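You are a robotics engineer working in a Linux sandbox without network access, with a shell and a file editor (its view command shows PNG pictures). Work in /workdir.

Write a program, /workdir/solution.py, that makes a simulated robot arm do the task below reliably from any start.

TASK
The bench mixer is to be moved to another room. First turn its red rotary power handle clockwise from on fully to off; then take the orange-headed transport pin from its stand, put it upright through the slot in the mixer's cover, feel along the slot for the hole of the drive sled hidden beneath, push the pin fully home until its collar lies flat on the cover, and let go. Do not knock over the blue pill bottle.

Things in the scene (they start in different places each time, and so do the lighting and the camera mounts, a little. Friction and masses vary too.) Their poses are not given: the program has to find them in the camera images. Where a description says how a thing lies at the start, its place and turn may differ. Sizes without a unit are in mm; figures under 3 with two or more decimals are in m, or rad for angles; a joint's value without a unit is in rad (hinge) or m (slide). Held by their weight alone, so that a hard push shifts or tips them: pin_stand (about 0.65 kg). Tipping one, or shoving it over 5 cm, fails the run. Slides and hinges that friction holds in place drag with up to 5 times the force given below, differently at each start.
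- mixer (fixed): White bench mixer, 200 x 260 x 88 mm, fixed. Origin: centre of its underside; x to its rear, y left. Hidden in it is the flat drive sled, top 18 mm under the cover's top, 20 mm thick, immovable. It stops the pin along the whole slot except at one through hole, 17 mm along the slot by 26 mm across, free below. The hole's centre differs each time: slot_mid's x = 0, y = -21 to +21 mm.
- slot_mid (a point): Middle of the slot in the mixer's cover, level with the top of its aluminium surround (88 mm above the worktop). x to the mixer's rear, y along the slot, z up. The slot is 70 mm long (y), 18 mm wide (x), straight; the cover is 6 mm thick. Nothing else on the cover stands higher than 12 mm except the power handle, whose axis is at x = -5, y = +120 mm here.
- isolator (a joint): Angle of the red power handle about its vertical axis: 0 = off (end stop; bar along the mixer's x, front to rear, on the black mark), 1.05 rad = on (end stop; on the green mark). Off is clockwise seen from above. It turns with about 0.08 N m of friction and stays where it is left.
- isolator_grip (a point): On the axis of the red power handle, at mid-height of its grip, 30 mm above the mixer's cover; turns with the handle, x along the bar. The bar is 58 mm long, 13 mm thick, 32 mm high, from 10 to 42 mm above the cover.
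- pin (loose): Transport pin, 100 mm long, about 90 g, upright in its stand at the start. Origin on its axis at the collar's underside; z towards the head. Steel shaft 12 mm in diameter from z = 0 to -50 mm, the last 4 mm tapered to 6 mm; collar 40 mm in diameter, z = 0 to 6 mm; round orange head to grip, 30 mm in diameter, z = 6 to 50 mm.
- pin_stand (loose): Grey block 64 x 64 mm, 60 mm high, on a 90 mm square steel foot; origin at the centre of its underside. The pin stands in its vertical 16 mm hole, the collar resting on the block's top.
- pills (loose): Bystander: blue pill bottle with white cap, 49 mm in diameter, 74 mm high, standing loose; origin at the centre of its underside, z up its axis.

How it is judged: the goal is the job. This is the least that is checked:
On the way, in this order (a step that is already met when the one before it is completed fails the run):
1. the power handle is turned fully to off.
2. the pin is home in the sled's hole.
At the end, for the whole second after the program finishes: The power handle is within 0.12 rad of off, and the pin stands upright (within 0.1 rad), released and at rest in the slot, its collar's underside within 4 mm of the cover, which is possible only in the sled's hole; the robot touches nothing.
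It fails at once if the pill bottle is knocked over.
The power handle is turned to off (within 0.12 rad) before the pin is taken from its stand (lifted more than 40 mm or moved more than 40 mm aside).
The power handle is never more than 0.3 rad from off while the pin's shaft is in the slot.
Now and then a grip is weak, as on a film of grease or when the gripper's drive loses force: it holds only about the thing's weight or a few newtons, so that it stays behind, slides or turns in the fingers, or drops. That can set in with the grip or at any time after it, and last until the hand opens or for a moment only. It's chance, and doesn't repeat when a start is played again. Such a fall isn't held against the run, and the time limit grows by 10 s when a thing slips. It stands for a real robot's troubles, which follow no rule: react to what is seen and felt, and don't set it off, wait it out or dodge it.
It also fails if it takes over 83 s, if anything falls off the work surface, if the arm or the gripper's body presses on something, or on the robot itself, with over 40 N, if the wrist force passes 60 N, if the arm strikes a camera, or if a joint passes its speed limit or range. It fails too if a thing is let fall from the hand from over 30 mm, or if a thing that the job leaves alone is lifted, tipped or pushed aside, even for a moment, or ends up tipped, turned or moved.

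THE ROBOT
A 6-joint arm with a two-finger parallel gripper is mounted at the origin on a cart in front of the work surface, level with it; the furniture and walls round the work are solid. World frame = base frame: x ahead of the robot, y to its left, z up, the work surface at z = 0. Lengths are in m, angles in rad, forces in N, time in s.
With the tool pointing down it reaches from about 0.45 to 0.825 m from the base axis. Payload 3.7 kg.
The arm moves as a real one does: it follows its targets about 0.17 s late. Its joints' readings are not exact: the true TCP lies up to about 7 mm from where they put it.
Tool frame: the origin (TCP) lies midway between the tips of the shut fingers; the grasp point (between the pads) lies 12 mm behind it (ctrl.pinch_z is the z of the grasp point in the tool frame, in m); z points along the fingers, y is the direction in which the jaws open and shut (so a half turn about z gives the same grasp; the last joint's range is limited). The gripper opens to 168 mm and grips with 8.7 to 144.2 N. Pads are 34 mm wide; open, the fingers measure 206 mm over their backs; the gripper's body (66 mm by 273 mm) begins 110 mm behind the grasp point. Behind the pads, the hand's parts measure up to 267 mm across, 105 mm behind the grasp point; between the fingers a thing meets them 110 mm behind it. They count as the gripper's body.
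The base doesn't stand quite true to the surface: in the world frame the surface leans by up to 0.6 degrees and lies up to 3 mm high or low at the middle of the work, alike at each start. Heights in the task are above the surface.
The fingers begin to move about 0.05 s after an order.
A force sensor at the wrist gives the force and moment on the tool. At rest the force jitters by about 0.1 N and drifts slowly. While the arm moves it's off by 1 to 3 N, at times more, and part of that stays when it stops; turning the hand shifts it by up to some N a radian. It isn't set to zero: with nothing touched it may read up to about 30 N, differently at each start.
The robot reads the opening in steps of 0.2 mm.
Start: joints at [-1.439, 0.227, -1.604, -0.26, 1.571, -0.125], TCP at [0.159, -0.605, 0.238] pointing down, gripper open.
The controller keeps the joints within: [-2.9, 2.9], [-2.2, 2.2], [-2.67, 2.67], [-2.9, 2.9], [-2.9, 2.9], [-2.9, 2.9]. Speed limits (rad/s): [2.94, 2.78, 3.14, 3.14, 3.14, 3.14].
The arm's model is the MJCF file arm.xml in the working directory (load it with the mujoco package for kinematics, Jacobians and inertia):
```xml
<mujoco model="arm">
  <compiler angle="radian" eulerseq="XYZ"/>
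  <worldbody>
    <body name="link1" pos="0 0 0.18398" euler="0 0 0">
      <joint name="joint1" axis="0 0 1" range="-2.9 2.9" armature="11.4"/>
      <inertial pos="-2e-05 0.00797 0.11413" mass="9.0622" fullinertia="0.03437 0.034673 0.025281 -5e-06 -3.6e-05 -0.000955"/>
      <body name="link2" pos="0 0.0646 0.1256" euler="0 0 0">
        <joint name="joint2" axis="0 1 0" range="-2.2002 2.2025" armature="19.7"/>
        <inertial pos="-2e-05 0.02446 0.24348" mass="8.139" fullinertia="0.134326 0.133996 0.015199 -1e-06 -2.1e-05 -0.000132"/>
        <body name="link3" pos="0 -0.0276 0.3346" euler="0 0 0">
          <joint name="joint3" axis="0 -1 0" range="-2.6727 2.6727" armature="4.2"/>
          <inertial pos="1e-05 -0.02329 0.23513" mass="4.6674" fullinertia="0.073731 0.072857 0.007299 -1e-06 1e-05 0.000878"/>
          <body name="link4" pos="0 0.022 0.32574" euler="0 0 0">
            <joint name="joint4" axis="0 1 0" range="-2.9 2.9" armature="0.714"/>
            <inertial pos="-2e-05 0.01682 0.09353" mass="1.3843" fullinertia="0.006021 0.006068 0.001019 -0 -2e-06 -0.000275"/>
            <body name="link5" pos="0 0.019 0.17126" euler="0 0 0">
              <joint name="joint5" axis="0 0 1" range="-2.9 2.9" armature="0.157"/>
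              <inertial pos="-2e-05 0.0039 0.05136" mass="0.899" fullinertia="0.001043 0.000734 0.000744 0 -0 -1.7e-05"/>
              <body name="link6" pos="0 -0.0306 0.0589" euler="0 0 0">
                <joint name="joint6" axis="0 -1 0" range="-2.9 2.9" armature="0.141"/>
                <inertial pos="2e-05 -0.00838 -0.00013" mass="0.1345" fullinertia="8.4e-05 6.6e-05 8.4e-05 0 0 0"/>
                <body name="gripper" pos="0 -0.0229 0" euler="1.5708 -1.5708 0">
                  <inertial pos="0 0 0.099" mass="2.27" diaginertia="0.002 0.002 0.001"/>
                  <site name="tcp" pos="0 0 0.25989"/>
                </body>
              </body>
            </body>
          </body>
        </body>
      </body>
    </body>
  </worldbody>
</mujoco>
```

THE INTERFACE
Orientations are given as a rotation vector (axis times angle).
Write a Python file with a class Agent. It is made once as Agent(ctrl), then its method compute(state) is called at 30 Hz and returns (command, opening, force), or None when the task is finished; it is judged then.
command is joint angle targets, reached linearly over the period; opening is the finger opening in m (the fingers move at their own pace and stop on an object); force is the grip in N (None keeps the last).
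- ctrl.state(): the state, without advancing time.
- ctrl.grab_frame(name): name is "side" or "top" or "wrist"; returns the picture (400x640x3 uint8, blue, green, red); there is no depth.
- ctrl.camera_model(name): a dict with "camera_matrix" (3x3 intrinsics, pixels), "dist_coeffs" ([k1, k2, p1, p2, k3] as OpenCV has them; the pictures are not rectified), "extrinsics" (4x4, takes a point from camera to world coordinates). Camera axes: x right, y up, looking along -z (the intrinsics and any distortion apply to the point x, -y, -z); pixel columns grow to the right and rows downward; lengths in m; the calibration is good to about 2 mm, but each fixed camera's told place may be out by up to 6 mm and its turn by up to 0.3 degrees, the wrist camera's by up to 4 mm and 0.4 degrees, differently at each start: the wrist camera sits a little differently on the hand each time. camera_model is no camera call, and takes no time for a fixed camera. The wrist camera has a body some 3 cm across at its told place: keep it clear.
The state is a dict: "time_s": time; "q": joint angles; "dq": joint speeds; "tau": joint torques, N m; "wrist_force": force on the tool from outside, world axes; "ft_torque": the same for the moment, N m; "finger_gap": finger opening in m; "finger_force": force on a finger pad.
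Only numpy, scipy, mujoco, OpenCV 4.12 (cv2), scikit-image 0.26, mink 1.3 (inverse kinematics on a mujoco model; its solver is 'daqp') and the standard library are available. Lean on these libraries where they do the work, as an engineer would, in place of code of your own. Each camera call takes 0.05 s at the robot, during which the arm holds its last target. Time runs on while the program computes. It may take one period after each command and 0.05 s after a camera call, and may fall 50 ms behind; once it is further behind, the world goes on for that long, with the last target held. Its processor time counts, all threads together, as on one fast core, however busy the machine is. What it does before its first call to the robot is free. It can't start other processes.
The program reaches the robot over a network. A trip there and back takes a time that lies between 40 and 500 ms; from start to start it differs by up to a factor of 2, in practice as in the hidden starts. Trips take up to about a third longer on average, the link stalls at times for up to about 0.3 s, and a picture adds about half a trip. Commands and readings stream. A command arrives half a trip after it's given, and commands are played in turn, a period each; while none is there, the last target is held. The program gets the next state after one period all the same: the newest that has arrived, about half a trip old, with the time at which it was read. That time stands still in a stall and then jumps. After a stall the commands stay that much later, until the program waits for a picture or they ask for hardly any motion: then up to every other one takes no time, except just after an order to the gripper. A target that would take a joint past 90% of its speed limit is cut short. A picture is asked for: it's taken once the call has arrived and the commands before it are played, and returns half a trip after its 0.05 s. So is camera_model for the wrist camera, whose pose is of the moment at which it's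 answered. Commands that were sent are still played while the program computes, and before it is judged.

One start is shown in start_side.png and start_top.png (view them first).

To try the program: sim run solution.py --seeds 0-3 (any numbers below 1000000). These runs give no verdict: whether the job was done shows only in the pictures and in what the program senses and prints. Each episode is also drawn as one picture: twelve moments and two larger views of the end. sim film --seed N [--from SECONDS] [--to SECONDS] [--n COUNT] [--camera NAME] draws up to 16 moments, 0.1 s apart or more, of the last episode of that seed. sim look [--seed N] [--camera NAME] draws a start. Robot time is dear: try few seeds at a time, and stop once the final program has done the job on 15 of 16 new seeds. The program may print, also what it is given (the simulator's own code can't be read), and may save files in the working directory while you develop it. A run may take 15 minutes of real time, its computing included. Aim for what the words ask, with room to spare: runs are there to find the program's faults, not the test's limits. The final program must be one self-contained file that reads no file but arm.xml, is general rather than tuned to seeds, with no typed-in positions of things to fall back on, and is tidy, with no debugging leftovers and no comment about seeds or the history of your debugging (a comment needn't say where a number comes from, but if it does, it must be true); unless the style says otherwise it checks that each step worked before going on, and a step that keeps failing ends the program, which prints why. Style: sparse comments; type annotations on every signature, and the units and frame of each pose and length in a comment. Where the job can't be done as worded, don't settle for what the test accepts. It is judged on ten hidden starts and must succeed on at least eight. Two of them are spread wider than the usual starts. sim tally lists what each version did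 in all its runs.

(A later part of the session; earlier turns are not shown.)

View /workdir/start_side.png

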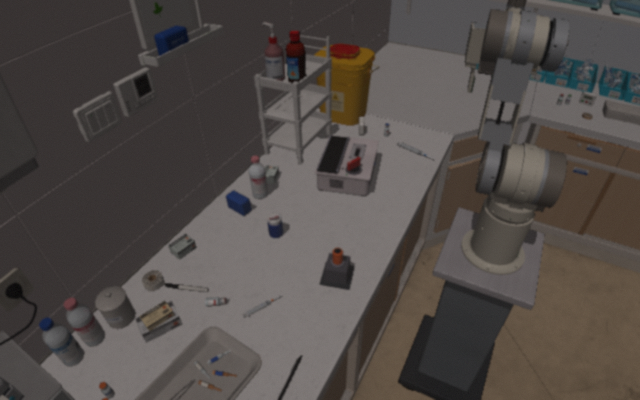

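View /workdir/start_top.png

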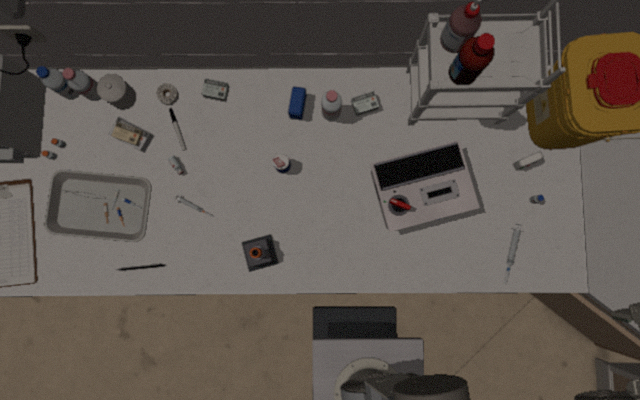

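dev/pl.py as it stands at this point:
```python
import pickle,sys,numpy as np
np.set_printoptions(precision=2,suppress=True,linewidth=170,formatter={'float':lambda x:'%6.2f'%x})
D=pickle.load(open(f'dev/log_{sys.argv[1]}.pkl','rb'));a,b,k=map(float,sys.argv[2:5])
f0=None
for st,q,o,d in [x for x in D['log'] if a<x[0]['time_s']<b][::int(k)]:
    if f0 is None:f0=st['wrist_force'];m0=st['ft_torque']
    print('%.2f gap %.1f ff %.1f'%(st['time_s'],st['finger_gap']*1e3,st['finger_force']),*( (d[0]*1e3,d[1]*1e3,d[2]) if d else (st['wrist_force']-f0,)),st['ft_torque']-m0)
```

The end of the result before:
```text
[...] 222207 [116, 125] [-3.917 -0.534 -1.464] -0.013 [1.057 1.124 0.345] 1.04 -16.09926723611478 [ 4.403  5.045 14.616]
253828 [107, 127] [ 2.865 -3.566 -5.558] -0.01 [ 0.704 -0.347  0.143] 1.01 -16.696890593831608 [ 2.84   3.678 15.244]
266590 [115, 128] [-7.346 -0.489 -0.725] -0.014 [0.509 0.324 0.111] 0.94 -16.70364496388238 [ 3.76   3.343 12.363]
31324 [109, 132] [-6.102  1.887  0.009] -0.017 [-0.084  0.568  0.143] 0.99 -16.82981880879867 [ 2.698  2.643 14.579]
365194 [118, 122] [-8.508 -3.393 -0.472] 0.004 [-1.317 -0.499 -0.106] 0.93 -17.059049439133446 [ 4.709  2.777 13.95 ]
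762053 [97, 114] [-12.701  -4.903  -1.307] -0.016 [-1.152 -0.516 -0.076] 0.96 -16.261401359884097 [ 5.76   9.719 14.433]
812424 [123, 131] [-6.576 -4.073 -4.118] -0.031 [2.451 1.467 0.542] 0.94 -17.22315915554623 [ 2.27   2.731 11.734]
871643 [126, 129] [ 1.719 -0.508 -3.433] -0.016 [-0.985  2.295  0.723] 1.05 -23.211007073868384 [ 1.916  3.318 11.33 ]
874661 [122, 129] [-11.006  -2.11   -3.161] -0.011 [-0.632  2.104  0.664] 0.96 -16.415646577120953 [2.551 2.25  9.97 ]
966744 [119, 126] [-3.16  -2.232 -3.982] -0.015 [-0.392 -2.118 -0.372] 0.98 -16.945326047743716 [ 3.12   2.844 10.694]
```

```bash
cd /workdir; python dev/pl.py 762053 21.5 31 4 | cut -c1-125
```

```bash
cd /workdir; sed -n '/^class Agent/,$p' solution.py
```

```text
21.53 gap 29.1 ff 60.0 [  0.00 -21.00  -1.00] [  0.37 -21.23   3.36] [ -0.45   0.42   0.02] [  0.00   0.00   0.00]
21.67 gap 29.1 ff 60.0 [  0.00 -21.00  -3.00] [  0.07 -21.00   0.70] [ -0.41   0.38   0.38] [  0.00  -0.00   0.00]
21.80 gap 29.1 ff 60.0 [  0.00 -21.00  -5.00] [ -0.02 -20.99  -1.55] [  0.07   0.58   0.60] [ -0.00   0.01  -0.00]
21.93 gap 29.1 ff 60.0 [  0.00 -21.00  -7.00] [ -0.00 -21.03  -3.51] [ -0.26   0.66   0.16] [ -0.01  -0.01   0.00]
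22.07 gap 29.1 ff 60.0 [  0.00 -21.00  -9.00] [  0.01 -21.02  -5.49] [  0.16   0.05   0.56] [ -0.00   0.01  -0.01]
22.20 gap 29.1 ff 60.0 [  0.00 -21.00 -11.00] [  0.01 -21.01  -7.51] [ -0.20   0.42   0.61] [ -0.01   0.01  -0.01]
22.33 gap 29.1 ff 60.0 [  0.00 -21.00 -12.67] [  0.00 -21.00  -9.52] [ -0.71   0.41  -0.01] [ -0.00  -0.00   0.01]
22.47 gap 29.1 ff 60.0 [  0.00 -21.00 -13.33] [ -0.02 -20.98 -11.52] [  0.05   0.25   0.32] [  0.00  -0.01  -0.00]
22.60 gap 29.1 ff 60.0 [  0.00 -21.00 -14.00] [ -0.11 -20.93 -12.91] [  0.14   0.22   0.10] [ -0.00   0.01   0.02]
22.73 gap 29.1 ff 60.0 [  0.00 -21.00 -14.67] [  0.04 -21.02 -13.43] [ -0.30  -0.18   0.52] [  0.00   0.01   0.01]
22.87 gap 29.1 ff 60.0 [  0.00 -21.00 -15.33] [  0.06 -21.03 -14.05] [ -0.08  -0.22   0.31] [  0.01  -0.01   0.01]
22.99 gap 29.1 ff 60.0 [  0.00 -21.00 -16.00] [  0.03 -21.01 -14.74] [ -0.19   0.29   0.19] [  0.00   0.00  -0.00]
23.13 gap 29.1 ff 60.0 [  0.00 -21.00 -16.67] [  0.01 -21.00 -15.49] [ -0.56  -0.28   0.51] [ -0.00   0.00   0.01]
23.27 gap 29.1 ff 60.0 [  0.00 -21.00 -17.33] [  0.01 -21.00 -16.17] [ -0.01   0.12   0.32] [  0.00  -0.01   0.00]
23.40 gap 29.1 ff 60.0 [  0.00 -20.10 -17.54] [  0.44 -21.27 -16.32] [ -1.07   2.43   6.75] [  0.54   0.36   0.01]
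23.53 gap 29.1 ff 60.0 [  0.00 -18.90 -17.46] [  0.72 -21.44 -16.41] [ -1.13   3.28  11.53] [  0.99   0.60  -0.00]
23.67 gap 29.1 ff 60.0 [  0.00 -17.70 -17.28] [  0.86 -21.27 -16.47] [ -1.62   1.29  14.43] [  0.21   0.56   0.01]
23.80 gap 29.1 ff 60.0 [  0.00 -16.50 -17.08] [  0.49 -20.97 -16.42] [ -0.86  -2.11  10.89] [ -0.84   0.10   0.01]
23.93 gap 29.1 ff 60.0 [  0.00 -15.30 -16.97] [  0.23 -20.14 -16.37] [ -0.37  -2.10   9.12] [ -0.85  -0.10   0.02]
24.07 gap 29.1 ff 60.0 [  0.00 -14.10 -16.91] [  0.17 -18.77 -16.35] [ -0.18  -2.27   8.02] [ -0.72  -0.13   0.00]
24.20 gap 29.1 ff 60.0 [  0.00 -12.90 -16.86] [  0.12 -17.51 -16.34] [ -0.01  -1.90   7.41] [ -0.70  -0.15   0.01]
24.33 gap 29.1 ff 60.0 [  0.00 -11.70 -16.82] [  0.06 -16.27 -16.34] [ -0.03  -1.99   7.66] [ -0.69  -0.15   0.00]
24.47 gap 29.1 ff 60.0 [  0.00 -10.50 -16.78] [  0.01 -15.03 -16.34] [  0.35  -2.20   7.45] [ -0.70  -0.15   0.00]
24.60 gap 29.1 ff 60.0 [  0.00  -9.30 -16.74] [ -0.06 -13.79 -16.34] [  0.28  -2.24   7.49] [ -0.70  -0.15   0.00]
24.73 gap 29.1 ff 60.0 [  0.00  -8.10 -16.70] [ -0.11 -12.56 -16.34] [  0.46  -1.86   8.01] [ -0.71  -0.14   0.02]
24.82 gap 29.1 ff 60.0 [  0.00  -6.90 -16.65] [ -0.14 -11.72 -16.34] [ -0.11  -1.69   7.20] [ -0.69  -0.14   0.01]
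25.00 gap 29.1 ff 60.0 [  0.00  -6.00 -16.62] [ -0.19 -10.18 -16.33] [ -0.52  -1.65   7.08] [ -0.64  -0.14   0.01]
25.13 gap 29.1 ff 60.0 [  0.00  -4.80 -16.59] [ -0.21  -9.16 -16.33] [ -0.40  -1.44   7.34] [ -0.66  -0.13   0.00]
25.26 gap 29.1 ff 60.0 [  0.00  -3.60 -16.56] [ -0.23  -8.06 -16.33] [ -0.35  -1.53   6.96] [ -0.64  -0.12   0.00]
25.40 gap 29.1 ff 60.0 [  0.00  -2.40 -16.53] [ -0.26  -6.77 -16.32] [ -0.38  -1.75   7.05] [ -0.62  -0.11  -0.00]
25.52 gap 29.1 ff 60.0 [  0.00  -1.20 -16.50] [ -0.28  -5.63 -16.32] [  0.09  -2.08   6.70] [ -0.61  -0.11   0.01]
25.67 gap 29.1 ff 60.0 [  0.00  -0.30 -16.49] [ -0.30  -4.36 -16.31] [ -0.03  -1.45   6.62] [ -0.58  -0.11   0.01]
25.80 gap 29.1 ff 60.0 [  0.00   0.90 -16.47] [ -0.31  -3.47 -16.31] [ -0.43  -2.02   6.37] [ -0.60  -0.12   0.01]
25.93 gap 29.1 ff 60.0 [  0.00   2.10 -16.46] [ -0.32  -2.46 -16.31] [ -0.15  -1.91   6.28] [ -0.60  -0.12   0.01]
26.07 gap 29.1 ff 60.0 [  0.00   3.30 -16.45] [ -0.34  -1.18 -16.31] [ -0.26  -1.73   6.36] [ -0.57  -0.11   0.00]
26.20 gap 29.1 ff 60.0 [  0.00   4.50 -16.44] [ -0.35   0.03 -16.31] [ -0.21  -1.30   6.50] [ -0.57  -0.10   0.01]
26.33 gap 29.1 ff 60.0 [  0.00   5.70 -16.43] [ -0.36   1.23 -16.31] [  0.19  -1.74   6.55] [ -0.58  -0.10   0.01]
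26.47 gap 29.1 ff 60.0 [  0.00   6.90 -16.42] [ -0.36   2.43 -16.30] [  0.31  -1.32   6.65] [ -0.57  -0.10   0.01]
26.60 gap 29.1 ff 60.0 [  0.00   8.10 -16.41] [ -0.37   3.63 -16.30] [ -0.00  -1.77   5.79] [ -0.57  -0.11   0.01]
26.73 gap 29.1 ff 60.0 [  0.00   9.30 -16.41] [ -0.38   4.79 -16.30] [ -0.38  -1.89   5.90] [ -0.57  -0.11   0.01]
26.87 gap 29.1 ff 60.0 [  0.00  10.50 -16.40] [ -0.37   6.21 -16.30] [ -0.19  -1.32   6.42] [ -0.58  -0.09   0.00]
27.00 gap 29.1 ff 60.0 [  0.00  11.70 -16.39] [ -0.36   7.53 -16.31] [ -0.60  -1.68   6.69] [ -0.60  -0.09   0.01]
27.13 gap 29.1 ff 60.0 [  0.00  12.90 -16.38] [ -0.31   9.03 -16.35] [ -0.32  -1.73   6.38] [ -0.58  -0.08   0.00]
27.27 gap 29.1 ff 60.0 [  0.00  14.10 -16.38] [ -0.19  11.06 -16.47] [ -0.57  -1.07   4.70] [ -0.40  -0.04   0.02]
27.40 gap 29.1 ff 60.0 [  0.00  14.70 -16.60] [ -0.29  13.37 -16.98] [  0.50  -0.09  -0.03] [  0.02   0.01   0.00]
27.53 gap 29.1 ff 60.0 [  0.00  14.70 -17.27] [ -0.27  14.66 -16.98] [  0.20   0.08   0.30] [  0.01   0.00   0.00]
27.67 gap 29.1 ff 60.0 [  0.00  14.70 -17.93] [ -0.27  15.11 -17.02] [  0.02   0.36   0.18] [  0.01   0.01   0.00]
27.80 gap 29.1 ff 60.0 [  0.00  14.70 -18.60] [  0.13  14.86 -16.90] [  0.09   0.06   0.24] [ -0.00  -0.00  -0.01]
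27.93 gap 29.1 ff 60.0 [  0.00  14.70 -19.27] [  0.20  14.83 -17.58] [ -0.32  -0.11   0.07] [ -0.00  -0.00   0.00]
28.07 gap 29.1 ff 60.0 [  0.00  14.70 -19.93] [  0.08  14.91 -18.60] [ -0.45   0.23  -0.20] [ -0.00  -0.01   0.02]
28.20 gap 29.1 ff 60.0 [  0.00  14.70 -20.60] [  0.09  14.91 -19.35] [ -0.06   0.16   0.04] [  0.01  -0.00   0.01]
28.33 gap 29.1 ff 60.0 [  0.00  14.70 -21.27] [  0.12  14.90 -19.99] [ -0.02   0.53   0.54] [  0.11   0.03   0.01]
28.47 gap 29.1 ff 60.0 [  0.00  14.70 -21.93] [  0.12  14.95 -20.67] [ -0.12   1.68   0.86] [  0.53   0.07   0.00]
28.60 gap 29.1 ff 60.0 [  0.00  14.70 -22.60] [  0.04  15.01 -21.45] [  0.13   2.41   0.62] [  0.71   0.12   0.01]
28.73 gap 29.1 ff 60.0 [  0.00  14.70 -23.27] [  0.06  15.02 -22.10] [ -0.21   2.52   0.79] [  0.87   0.14   0.01]
28.87 gap 29.1 ff 60.0 [  0.00  14.71 -23.93] [  0.09  15.01 -22.74] [ -0.29   2.98   0.87] [  1.01   0.18   0.00]
29.00 gap 29.1 ff 60.0 [  0.00  14.73 -24.60] [  0.11  15.02 -23.39] [ -0.11   3.31   1.05] [  1.10   0.18   0.00]
29.13 gap 29.1 ff 60.0 [  0.00  14.75 -25.27] [  0.12  15.02 -24.05] [  0.24   3.59   0.96] [  1.17   0.19   0.01]
29.27 gap 29.1 ff 60.0 [  0.00  14.77 -27.67] [  0.13  15.03 -24.71] [  0.05   3.78   1.41] [  1.24   0.21   0.00]
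29.40 gap 29.1 ff 60.0 [  0.00  14.80 -30.07] [  0.27  14.97 -25.69] [  0.24   4.82   1.71] [  1.55   0.27   0.01]
29.53 gap 29.1 ff 60.0 [  0.00  14.84 -32.47] [  0.17  15.04 -28.00] [ -0.35   4.29   1.42] [  1.41   0.21   0.01]
29.67 gap 29.1 ff 60.0 [  0.00  14.87 -34.87] [  0.04  15.08 -30.56] [ -0.30   4.46   1.50] [  1.47   0.24   0.00]
29.80 gap 29.1 ff 60.0 [  0.00  14.91 -37.27] [  0.05  15.09 -32.91] [ -0.48   5.13   1.73] [  1.58   0.27   0.01]
29.93 gap 29.1 ff 60.0 [  0.00  14.97 -39.67] [  0.07  15.10 -35.25] [ -0.26   5.39   2.35] [  1.67   0.29   0.03]
30.07 gap 29.1 ff 60.0 [  0.00  15.03 -42.07] [  0.07  15.12 -37.63] [ -0.01   5.76   1.94] [  1.65   0.27   0.00]
30.20 gap 29.1 ff 60.0 [  0.00  15.09 -44.47] [  0.07  15.15 -40.03] [ -0.01   5.45   2.30] [  1.62   0.27   0.02]
30.33 gap 29.1 ff 60.0 [  0.00  15.14 -45.13] [  0.05  15.17 -42.43] [  0.53   5.38   1.35] [  1.65   0.26   0.01]
30.47 gap 29.1 ff 60.0 [  0.00  15.19 -45.80] [ -0.16  15.21 -44.53] [ -0.19   4.89   1.44] [  1.56   0.22   0.02]
30.60 gap 29.1 ff 60.0 [  0.00  15.24 -46.47] [ -0.10  15.18 -45.31] [ -0.19   5.45   1.92] [  1.81   0.35   0.01]
30.73 gap 29.1 ff 60.0 [  0.00  15.31 -47.13] [ -0.04  15.15 -45.85] [ -0.26   6.34   2.25] [  1.94   0.35   0.02]
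30.87 gap 29.1 ff 60.0 [  0.00  15.38 -47.80] [ -0.00  15.19 -46.50] [ -0.12   5.45   2.00] [  1.72   0.30   0.01]
```

```text
class Agent:
    def __init__(self, ctrl: Any) -> None:
        self.arm = Arm(ctrl)
        self.mixer = np.eye(4)
        self.handle = HANDLE_ON  # rad, as last seen
        self.stand: Array | None = None  # mouth of the stand's hole
        self.head: Array | None = None  # where the pin's head was left (m, world), if that is known
        self.held: Array | None = None  # the pin in the tool frame, while it is gripped
        self.bottles: list[Array] = []  # m, world
        self.steps = self.job()

    def compute(self, state: dict[str, Any]) -> tuple[Array, float, float] | None:
        self.arm.update(state)
        try:
            next(self.steps)
        except StopIteration:
            return None
        except Failure as failure:
            self.report(f"giving up: {failure}")
            return None
        return self.arm.q, self.arm.opening, self.arm.grip

    def report(self, message: str) -> None:
        print(f"{self.arm.state['time_s']:5.1f} s  {message}")

    def job(self) -> Steps[None]:
        yield from self.persist(self.survey_bench, 3)
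        yield from self.persist(self.survey_mixer, 3)
        yield from self.persist(self.switch_off, 5)
        yield from self.persist(self.place_pin, 7)
        yield from self.persist(self.switch_off, 2)
        self.report("done: the handle is off and the pin is home")

    def persist(self, step: Callable[[], Steps[None]], tries: int) -> Steps[None]:
        for _ in range(tries):
            try:
                return (yield from step())
            except Failure as failure:
                self.report(f"{step.__name__}: {failure}")
                yield
        raise Failure(f"{step.__name__} failed {tries} times")

    @property
    def yaw(self) -> float:
        return heading(self.mixer[:3, 0])

    # ------------------------------------------------------------ mixer and handle

    def survey_bench(self) -> Steps[None]:
        top = yield from self.arm.look("top")
        self.mixer = spot_mixer(top)
        heads = sightings(top, ORANGE, STAND_HEIGHT + 0.04)
        if not heads:
            raise Failure("the top camera shows no pin")
        self.head = heads[0]
        self.bottles = spot_bottles((yield from self.arm.look("side")))

    def survey_mixer(self) -> Steps[None]:
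        """Measure the mixer, and calibrate the wrist camera's mount, with the hand at two yaws."""
        arm, views = self.arm, []
        for turn, height in ((0.0, 0.125), (HANDLE_ON, 0.1)):
            above = self.mixer @ tool_down(HANDLE_AXIS / 2 + UP * height, turn)
            yield from arm.travel(above @ pose((-0.02, 0, 0)), 0.6)
            views.append((yield from arm.look()))
        self.mixer, correction = fit_mixer(views, self.mixer)
        arm.mount = arm.mount @ correction
        self.handle = handle_angle(replace(views[-1], camera=views[-1].camera @ correction), self.mixer)

    def switch_off(self) -> Steps[None]:
        if abs(self.handle) < OFF_TOLERANCE:
            return
        arm = self.arm
        arm.opening = 0.05
        yield from arm.rise(self.mixer[2, 3] + 0.055)
        yield from arm.travel(self.mixer @ tool_down(HANDLE_AXIS + UP * 0.06, self.handle))
        yield from arm.travel(self.mixer @ tool_down(HANDLE_GRIP, self.handle), 0.1, 12.0)
        yield from self.turn_handle()
        yield from arm.fingers(0.07, HANDLE_FORCE)
        yield from arm.rise(self.mixer[2, 3] + 0.095)
        self.handle = handle_angle((yield from arm.look()), self.mixer)
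        if abs(self.handle) >= OFF_TOLERANCE:
            raise Failure(f"the handle is still {self.handle:.2f} rad from off")
        self.report(f"the handle is at {self.handle:.2f} rad")

    def turn_handle(self) -> Steps[None]:
        """Grip the bar and turn it against its stop, yielding sideways so as not to bind."""
        arm = self.arm
        yield from arm.settle(0.03)
        rest = yield from arm.zero()
        yield from arm.fingers(0.0, HANDLE_FORCE)
        centre, ticks = HANDLE_GRIP, round((0.5 + 1.1 * abs(self.handle)) / DT)
        for tick in range(1, ticks + 11):
            load = (arm.force - rest) @ self.mixer[:3, :3]
            if np.linalg.norm(load) > 35:
                return
            if not arm.stale:
                centre = centre + give_way(load) * DT
            angle = self.handle - (self.handle + 0.035) * smooth(tick / ticks)
            arm.command(self.mixer @ tool_down(centre, angle))
            yield

    # ------------------------------------------------------------ pin

    def place_pin(self) -> Steps[None]:
        """Take the job from wherever the pin now is to its being home."""
        if self.held is not None and not self.lost():
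            yield from self.put_back()
        pin = yield from self.find_pin()
        if not self.is_home(pin):
            if self.plan_grasp(pin) is None:
                yield from self.lay_on_cover(pin)
                pin = yield from self.find_pin()
            yield from self.pick(pin)
            yield from self.insert()
            yield from self.arm.travel(self.mixer @ tool_down((-0.035, 0.03, 0.09), 0.0))
            view = yield from self.arm.look()
            pin = locate_pin([view], self.head, self.ground)
            if not self.is_home(pin):
                raise Failure("the released pin is not home")
            self.handle = handle_angle(view, self.mixer)
        self.report(f"the pin's collar is at {(1000 * self.in_slot(pin)[:3, 3]).round(1)} mm in the slot's frame")

    def in_slot(self, frame: Array) -> Array:
        return np.linalg.inv(self.mixer) @ frame

    def is_home(self, pin: Array) -> bool:
        local = self.in_slot(pin)
        return bool((abs(local[:3, 3]) < (0.01, SLOT_HALF[1], 0.006)).all()) and tilt_of(local) < 0.1

    def lost(self) -> bool:
        return self.arm.gap < 0.024

    def weak(self) -> bool:
        return self.arm.state["finger_force"] < 0.4 * self.arm.grip

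    def check_grip(self) -> None:
        if self.lost():
            raise Failure("the pin slipped out of the fingers")

    def find_pin(self) -> Steps[Array]:
        """Measure the loose pin's pose from two places above it."""
        arm, views = self.arm, []
        arm.opening, self.held = max(arm.opening, 0.08), None
        if self.head is None:
            yield from self.search()
        head, self.head = self.head, None
        above = tool_down([*head[:2], max(head[2] + 0.05, 0.14)], self.yaw)
        yield from arm.rise(self.mixer[2, 3] + 0.095)
        for offset in ((-0.06, 0, -0.04), (0, 0, 0)):
            yield from arm.travel(above @ pose(offset), 0.5)
            views.append((yield from arm.look()))
        pin = locate_pin(views, head, self.ground)
        self.head = transform(pin, HEAD_MID)
        if self.stand is None:
            self.stand = pose(pin[:3, 3], UP * self.yaw)
        return pin

    def search(self) -> Steps[None]:
        """Look for a fallen pin and, if it fell by the handle, see that this is still off."""
        arm = self.arm
        place, handle = arm.target[:3, 3], transform(self.mixer, HANDLE_AXIS)
        by_handle = np.linalg.norm((place - handle)[:2]) < 0.13
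        yield from arm.rise(0.18)
        yield from arm.travel(tool_down([*(handle if by_handle else place)[:2], 0.31], self.yaw), 0.5)
        view = yield from arm.look()
        if by_handle:
            self.handle = handle_angle(view, self.mixer)
            yield from self.switch_off()
        if not sightings(view, ORANGE, 0.03):
            yield from arm.rise(0.22)
            yield from arm.travel(arm.parked, 0.7)
            yield from arm.settle(0.1)
            view = yield from arm.look("top")
        for height in (COVER_HEIGHT + 0.02, 0.02):
            for head in sightings(view, ORANGE, height)[:1]:
                if height < COVER_HEIGHT or self.ground(head[None])[0] > 0.05:
                    self.head = head
                    return
        raise Failure("no camera sees the pin")

    def ground(self, points: Array) -> Array:
        """Height (m, world) of the worktop, the stand or the mixer under world points."""
        local = transform(np.linalg.inv(self.mixer), points)[:, :2]
        heights = np.full(len(points), -COVER_HEIGHT)
        if self.stand is not None:
            heights[np.linalg.norm(points[:, :2] - self.stand[:2, 3], axis=1) < 0.046] += STAND_HEIGHT
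        on_mixer = ((local > MIXER_FOOTPRINT[0]) & (local < MIXER_FOOTPRINT[1])).all(axis=1)
        heights[on_mixer] = np.where(local[on_mixer, 0] > RAIL_FRONT, RAIL_TOP, 0.0)
        heights[(abs(local - HANDLE_AXIS[:2]) < (0.036, 0.016)).all(axis=1)] = HANDLE_TOP
        return heights + self.mixer[2, 3]

    def awkwardness(self, tool: Array, opening: float = PIN_OPENING) -> float:
        """Under 1 for a tool pose that the arm reaches safely and that keeps the hand clear."""
        points = transform(tool, hand_points(opening))
        if (points[:, 2] - self.ground(points)).min() < -0.004:
            return np.inf
        low = points[points[:, 2] < BOTTLE_HEIGHT, :2]
        if any((np.linalg.norm(low - bottle[:2], axis=1) < BOTTLE_RADIUS).any() for bottle in self.bottles):
            return np.inf
        return max(self.arm.strain(tool), np.hypot(*points[:, :2].T).max() / SWEEP_RADIUS)

    def choose_yaw(self, held: Array, base: Array) -> tuple[float, float]:
        """Awkwardness and yaw (rad, base's frame) of the best way to push a held pin down there."""
        if held[2, 2] < -np.cos(0.3):
            return 0.0, 0.0
        return min((self.awkwardness(holding(held, base, TIP, yaw)), yaw) for yaw in np.linspace(-2.6, 2.6, 13))

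    def plan_grasp(self, pin: Array, limit: float = 1.0) -> Array | None:
        """Tool pose on the head, if there is one. A fallen pin is taken aslant, so that it can be set upright."""
        tilt, lean = tilt_of(pin), heading(pin[:3, 2])
        if tilt < 0.12:
            return tool_down(transform(pin, UP * 0.012), self.yaw)
        options = [(0.0, share) for share in (0.4, 0.48, 0.32)] + [(np.pi, 0.5)] * (tilt < 1.0)
        for turn, share in options:
            grasp = (pose(transform(pin, UP * 0.031) + UP * 0.0075 * np.sin(tilt), UP * lean) @ pose(rotvec=(0, share * tilt, 0))
                     @ tool_down(-UP * 0.0115, turn))
            if self.awkwardness(grasp) < limit and self.choose_yaw(np.linalg.inv(grasp) @ pin, self.mixer)[0] < limit:
                return grasp
        return None

    def close_on(self, grasp: Array, opening: float, width: float, grip: float) -> Steps[None]:
        """Go to a tool pose and close from an opening onto something of a known width (m), with a grip (N)."""
        arm = self.arm
        standoff = grasp @ pose(-UP * 0.05)
        arm.opening = opening
        if turn_between(grasp, arm.target) > 0.1:
            height = max(standoff[2, 3], 0.18)
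            yield from arm.rise(height)
            yield from arm.travel(shifted(standoff, UP * (height - standoff[2, 3])))
        yield from arm.travel(standoff, 0.3, 12.0)
        points = transform(grasp, hand_points(opening))
        if (points[:, 2] - self.ground(points)).min() > 0.0105:
            yield from arm.travel(grasp, 0.08, 8.0)
        else:
            yield from arm.travel(grasp @ pose(-UP * 0.011), 0.06, 8.0)
            if not (yield from arm.move(grasp, 0.014, 5.0)):
                yield from arm.move(shifted(arm.target, UP * 0.002), limit=np.inf)
        yield from arm.settle(0.03)
        yield from arm.fingers(0.0, grip)
        if abs(arm.gap - width) > 0.005:
            yield from arm.fingers(opening, grip)
            raise Failure("the fingers did not close squarely on the pin")

    def plan_level_grasp(self, pin: Array) -> tuple[Array, float, float]:
        """Tool pose, width (m) and opening (m) to take a lying pin from above: by the head, or end to end."""
        lean, height = heading(pin[:3, 2]), transform(pin, HEAD_MID)[2] - 0.008
        for centre, width, opening, turns in ((HEAD_MID, 0.03, PIN_OPENING, (0, np.pi)),
                                              (np.zeros(3), 0.1, 0.118, (np.pi / 2, -np.pi / 2))):
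            grasps = [tool_down([*transform(pin, centre)[:2], height], lean + turn) for turn in turns]
            for aside in (0.0, -0.006, 0.006):
                grasp = min((g @ pose((aside, 0, 0)) for g in grasps), key=lambda g: abs(coordinates(g)[3]))
                if self.awkwardness(grasp, opening) < 1.05:
                    return grasp, width, opening
        raise Failure("the pin lies where the hand cannot take it safely")

    def plan_lay(self, pin: Array, grasp: Array) -> tuple[Array, Array]:
        """Tool and pin pose that lay a pin on the slot's surround so that it can be taken aslant."""
        in_pin = np.linalg.inv(pose(transform(pin, HEAD_MID), UP * heading(pin[:3, 2]))) @ grasp
        for lean in (-1.57, -2.0, -1.15, 1.57, 2.0, 1.15, -2.4, 2.4, -0.7, 0.7, -2.8, 2.8):
            head = transform(self.mixer @ pose(rotvec=UP * lean), (HEAD_MID[2], 0, LYING_HEIGHT))
            place, laid = pose(head, UP * (self.yaw + lean)) @ in_pin, lying(head, self.yaw + lean)
            if self.arm.strain(place) < 1 and self.plan_grasp(laid, 0.97) is not None:
                return place, laid
        raise Failure("the pin could not be set upright from the cover either")

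    def lay_on_cover(self, pin: Array) -> Steps[None]:
        """Move a pin that cannot be taken aslant where it lies."""
        arm = self.arm
        grasp, width, opening = self.plan_level_grasp(pin)
        place, laid = self.plan_lay(pin, grasp)
        yield from self.close_on(grasp, opening, width, 30.0)
        self.head = None
        yield from arm.rise(place[2, 3] + 0.065)
        yield from arm.travel(shifted(place, UP * 0.065), 0.3, stop=self.lost)
        self.check_grip()
        yield from arm.travel(shifted(place, UP * 0.012), 0.2)
        yield from arm.move(shifted(place, -UP * 0.002), 0.015, 4.0)
        yield from arm.fingers(opening, 30.0)
        self.head = transform(laid, HEAD_MID)

    def pick(self, pin: Array) -> Steps[None]:
        """Grip the head, lift a little, and see that the pin comes along."""
        arm = self.arm
        grasp = self.plan_grasp(pin)
        if grasp is None:
            raise Failure("the pin lies where it cannot be set upright")
        yield from self.close_on(grasp, PIN_OPENING, 0.03, PIN_FORCE)
        self.held, self.head = np.linalg.inv(arm.target) @ pin, None
        way_out = pin[:3, 2] if 0.12 < tilt_of(pin) < 1.1 else UP
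        yield from arm.travel(shifted(arm.target, 0.025 * way_out), 0.1, 25.0)
        if self.lost():
            self.head = transform(pin, HEAD_MID)
        risen = (transform((yield from self.inspect()), HEAD_MID) - transform(pin, HEAD_MID)) @ way_out
        if risen < 0.018 or self.weak():
            yield from arm.move(shifted(arm.target, -way_out * max(risen - 0.002, 0)), 0.04, 5.0)
            yield from self.release()
            raise Failure("the grip gave way as the pin was lifted")

    def inspect(self) -> Steps[Array]:
        """Measure how the pin sits in the fingers; returns its pose in the world."""
        self.check_grip()
        view = yield from self.arm.look()
        self.check_grip()
        guess = view.tool @ self.held
        _, pin = fit_pin([view], pin_outlines([view], transform(guess, HEAD_MID)), guess, LOOSE_FIT)
        self.held = np.linalg.inv(view.tool) @ pin
        return pin

    def release(self) -> Steps[None]:
        arm = self.arm
        self.head, self.held = transform(arm.tool @ self.held, HEAD_MID), None
        yield from arm.fingers(PIN_OPENING, 20.0)
        yield from arm.rise(self.head[2] + 0.055)

    def carry(self, base: Array, tip: Array) -> Steps[None]:
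        """Bring the pin's tip to just over a point (m, base's frame)."""
        arm = self.arm
        _, yaw = self.choose_yaw(self.held, base)
        goal = holding(self.held, base, tip + UP * 0.015, yaw)
        if np.linalg.norm((goal - arm.target)[:2, 3]) > 0.01 or turn_between(goal, arm.target) > 0.1:
            height = self.mixer[2, 3] + HANDLE_TOP + 0.025 + np.linalg.norm(transform(self.held, TIP))
            over_stand = np.linalg.norm((arm.target - self.stand)[:2, 3]) < 0.02
            yield from arm.travel(shifted(arm.target, UP * max(height - arm.target[2, 3], 0)), 0.25,
                                  stop=self.weak if over_stand else self.lost)
            self.check_grip()
            if over_stand and self.weak():
                raise Failure("the grip gave way over the stand")
            yield from arm.travel(shifted(goal, UP * (height - goal[2, 3])), 0.35, 12.0, self.lost)
            self.check_grip()
        if self.tip_in(base, arm.target)[2] > 0:
            yield from arm.travel(goal, 0.25, 12.0, self.lost)
            yield from self.inspect()
            yield from arm.travel(holding(self.held, base, tip + UP * 0.005, yaw), limit=8.0)

    def put_back(self) -> Steps[None]:
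        """Return the pin to its stand, to be gripped afresh."""
        yield from self.inspect()
        yield from self.carry(self.stand, np.zeros(3))
        yield from self.arm.settle(0.03)
        rest = yield from self.arm.zero()
        yield from self.push(self.stand, rest)
        if (yield from self.inspect())[2, 3] > self.stand[2, 3] + 0.02:
            raise Failure("the pin does not go back into its stand")
        yield from self.release()

    def insert(self) -> Steps[None]:
        arm = self.arm
        yield from self.carry(self.mixer, np.array([0, -HOLE_RANGE, 0]))
        yield from arm.settle(0.03)
        rest = yield from arm.zero()
        for _ in range(4):
            yield from self.feel(rest)
            yield from self.push(self.mixer, rest)
            if self.is_home((yield from self.inspect())):
                yield from self.release()
                return
        raise Failure("the pin does not go home")

    def tip_in(self, base: Array, tool: Array) -> Array:
        """The held pin's tip (m, base's frame) for a tool pose."""
        return transform(np.linalg.inv(base) @ tool @ self.held, TIP)

    def nudge(self, base: Array, velocity: Array) -> None:
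        """Advance the target for one period (m/s, base's frame), unless the readings have stalled."""
        self.check_grip()
        if not self.arm.stale:
            self.arm.command(shifted(self.arm.target, base[:3, :3] @ velocity * DT))

    def feel(self, rest: Array) -> Steps[None]:
        """Press the tip lightly on the sled and draw it along the slot until it sinks."""
        arm = self.arm
        for _ in range(round(14 / DT)):
            load = (arm.force - rest) @ self.mixer[:3, :3]
            tip, aim = self.tip_in(self.mixer, arm.tool), self.tip_in(self.mixer, arm.target)
            self.dbg = (aim, tip, load)
            if tip[2] < -SLED_DEPTH - 0.006:
                return
            if tip[1] > HOLE_RANGE + 0.004 or np.linalg.norm(load) > 30:
                break
            velocity = give_way(load)
            if load[2] > 2:
                velocity[2] = np.clip(2e-4 * (load[2] - FEEL_FORCE), -0.003, 0.005)
            else:
                velocity[2] = -0.015 if aim[2] > -SLED_DEPTH + 0.006 else -0.005
            if load[2] > 2.5 and tip[2] < -SLED_DEPTH / 2 and load[1] > -4 - load[2]:
                velocity[1] = 0.009
            self.nudge(self.mixer, velocity)
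            yield
        raise Failure("the tip found no hole along the slot")

    def push(self, base: Array, rest: Array) -> Steps[None]:
        """Push the pin down a hole, yielding to its walls, until something stops it."""
        arm, pressed = self.arm, 0
        for _ in range(round(10 / DT)):
            load = (arm.force - rest) @ base[:3, :3]
            aim = self.tip_in(base, arm.target)
            self.dbg = (aim, self.tip_in(base, arm.tool), load)
            pressed = pressed + (not arm.stale) if load[2] > 0.7 * PUSH_FORCE else 0
            if pressed > 4 or aim[2] < TIP[2] - 0.015 or transform(np.linalg.inv(base), arm.target[:3, 3])[2] < 0.002:
                return
            velocity = give_way(load)
            if load[2] > 2.5:
                velocity[2] = np.clip(3e-4 * (load[2] - PUSH_FORCE), -0.003, 0.005)
            else:
                velocity[2] = -0.018 if aim[2] > TIP[2] + 0.006 else -0.005
            self.nudge(base, velocity)
            yield
```

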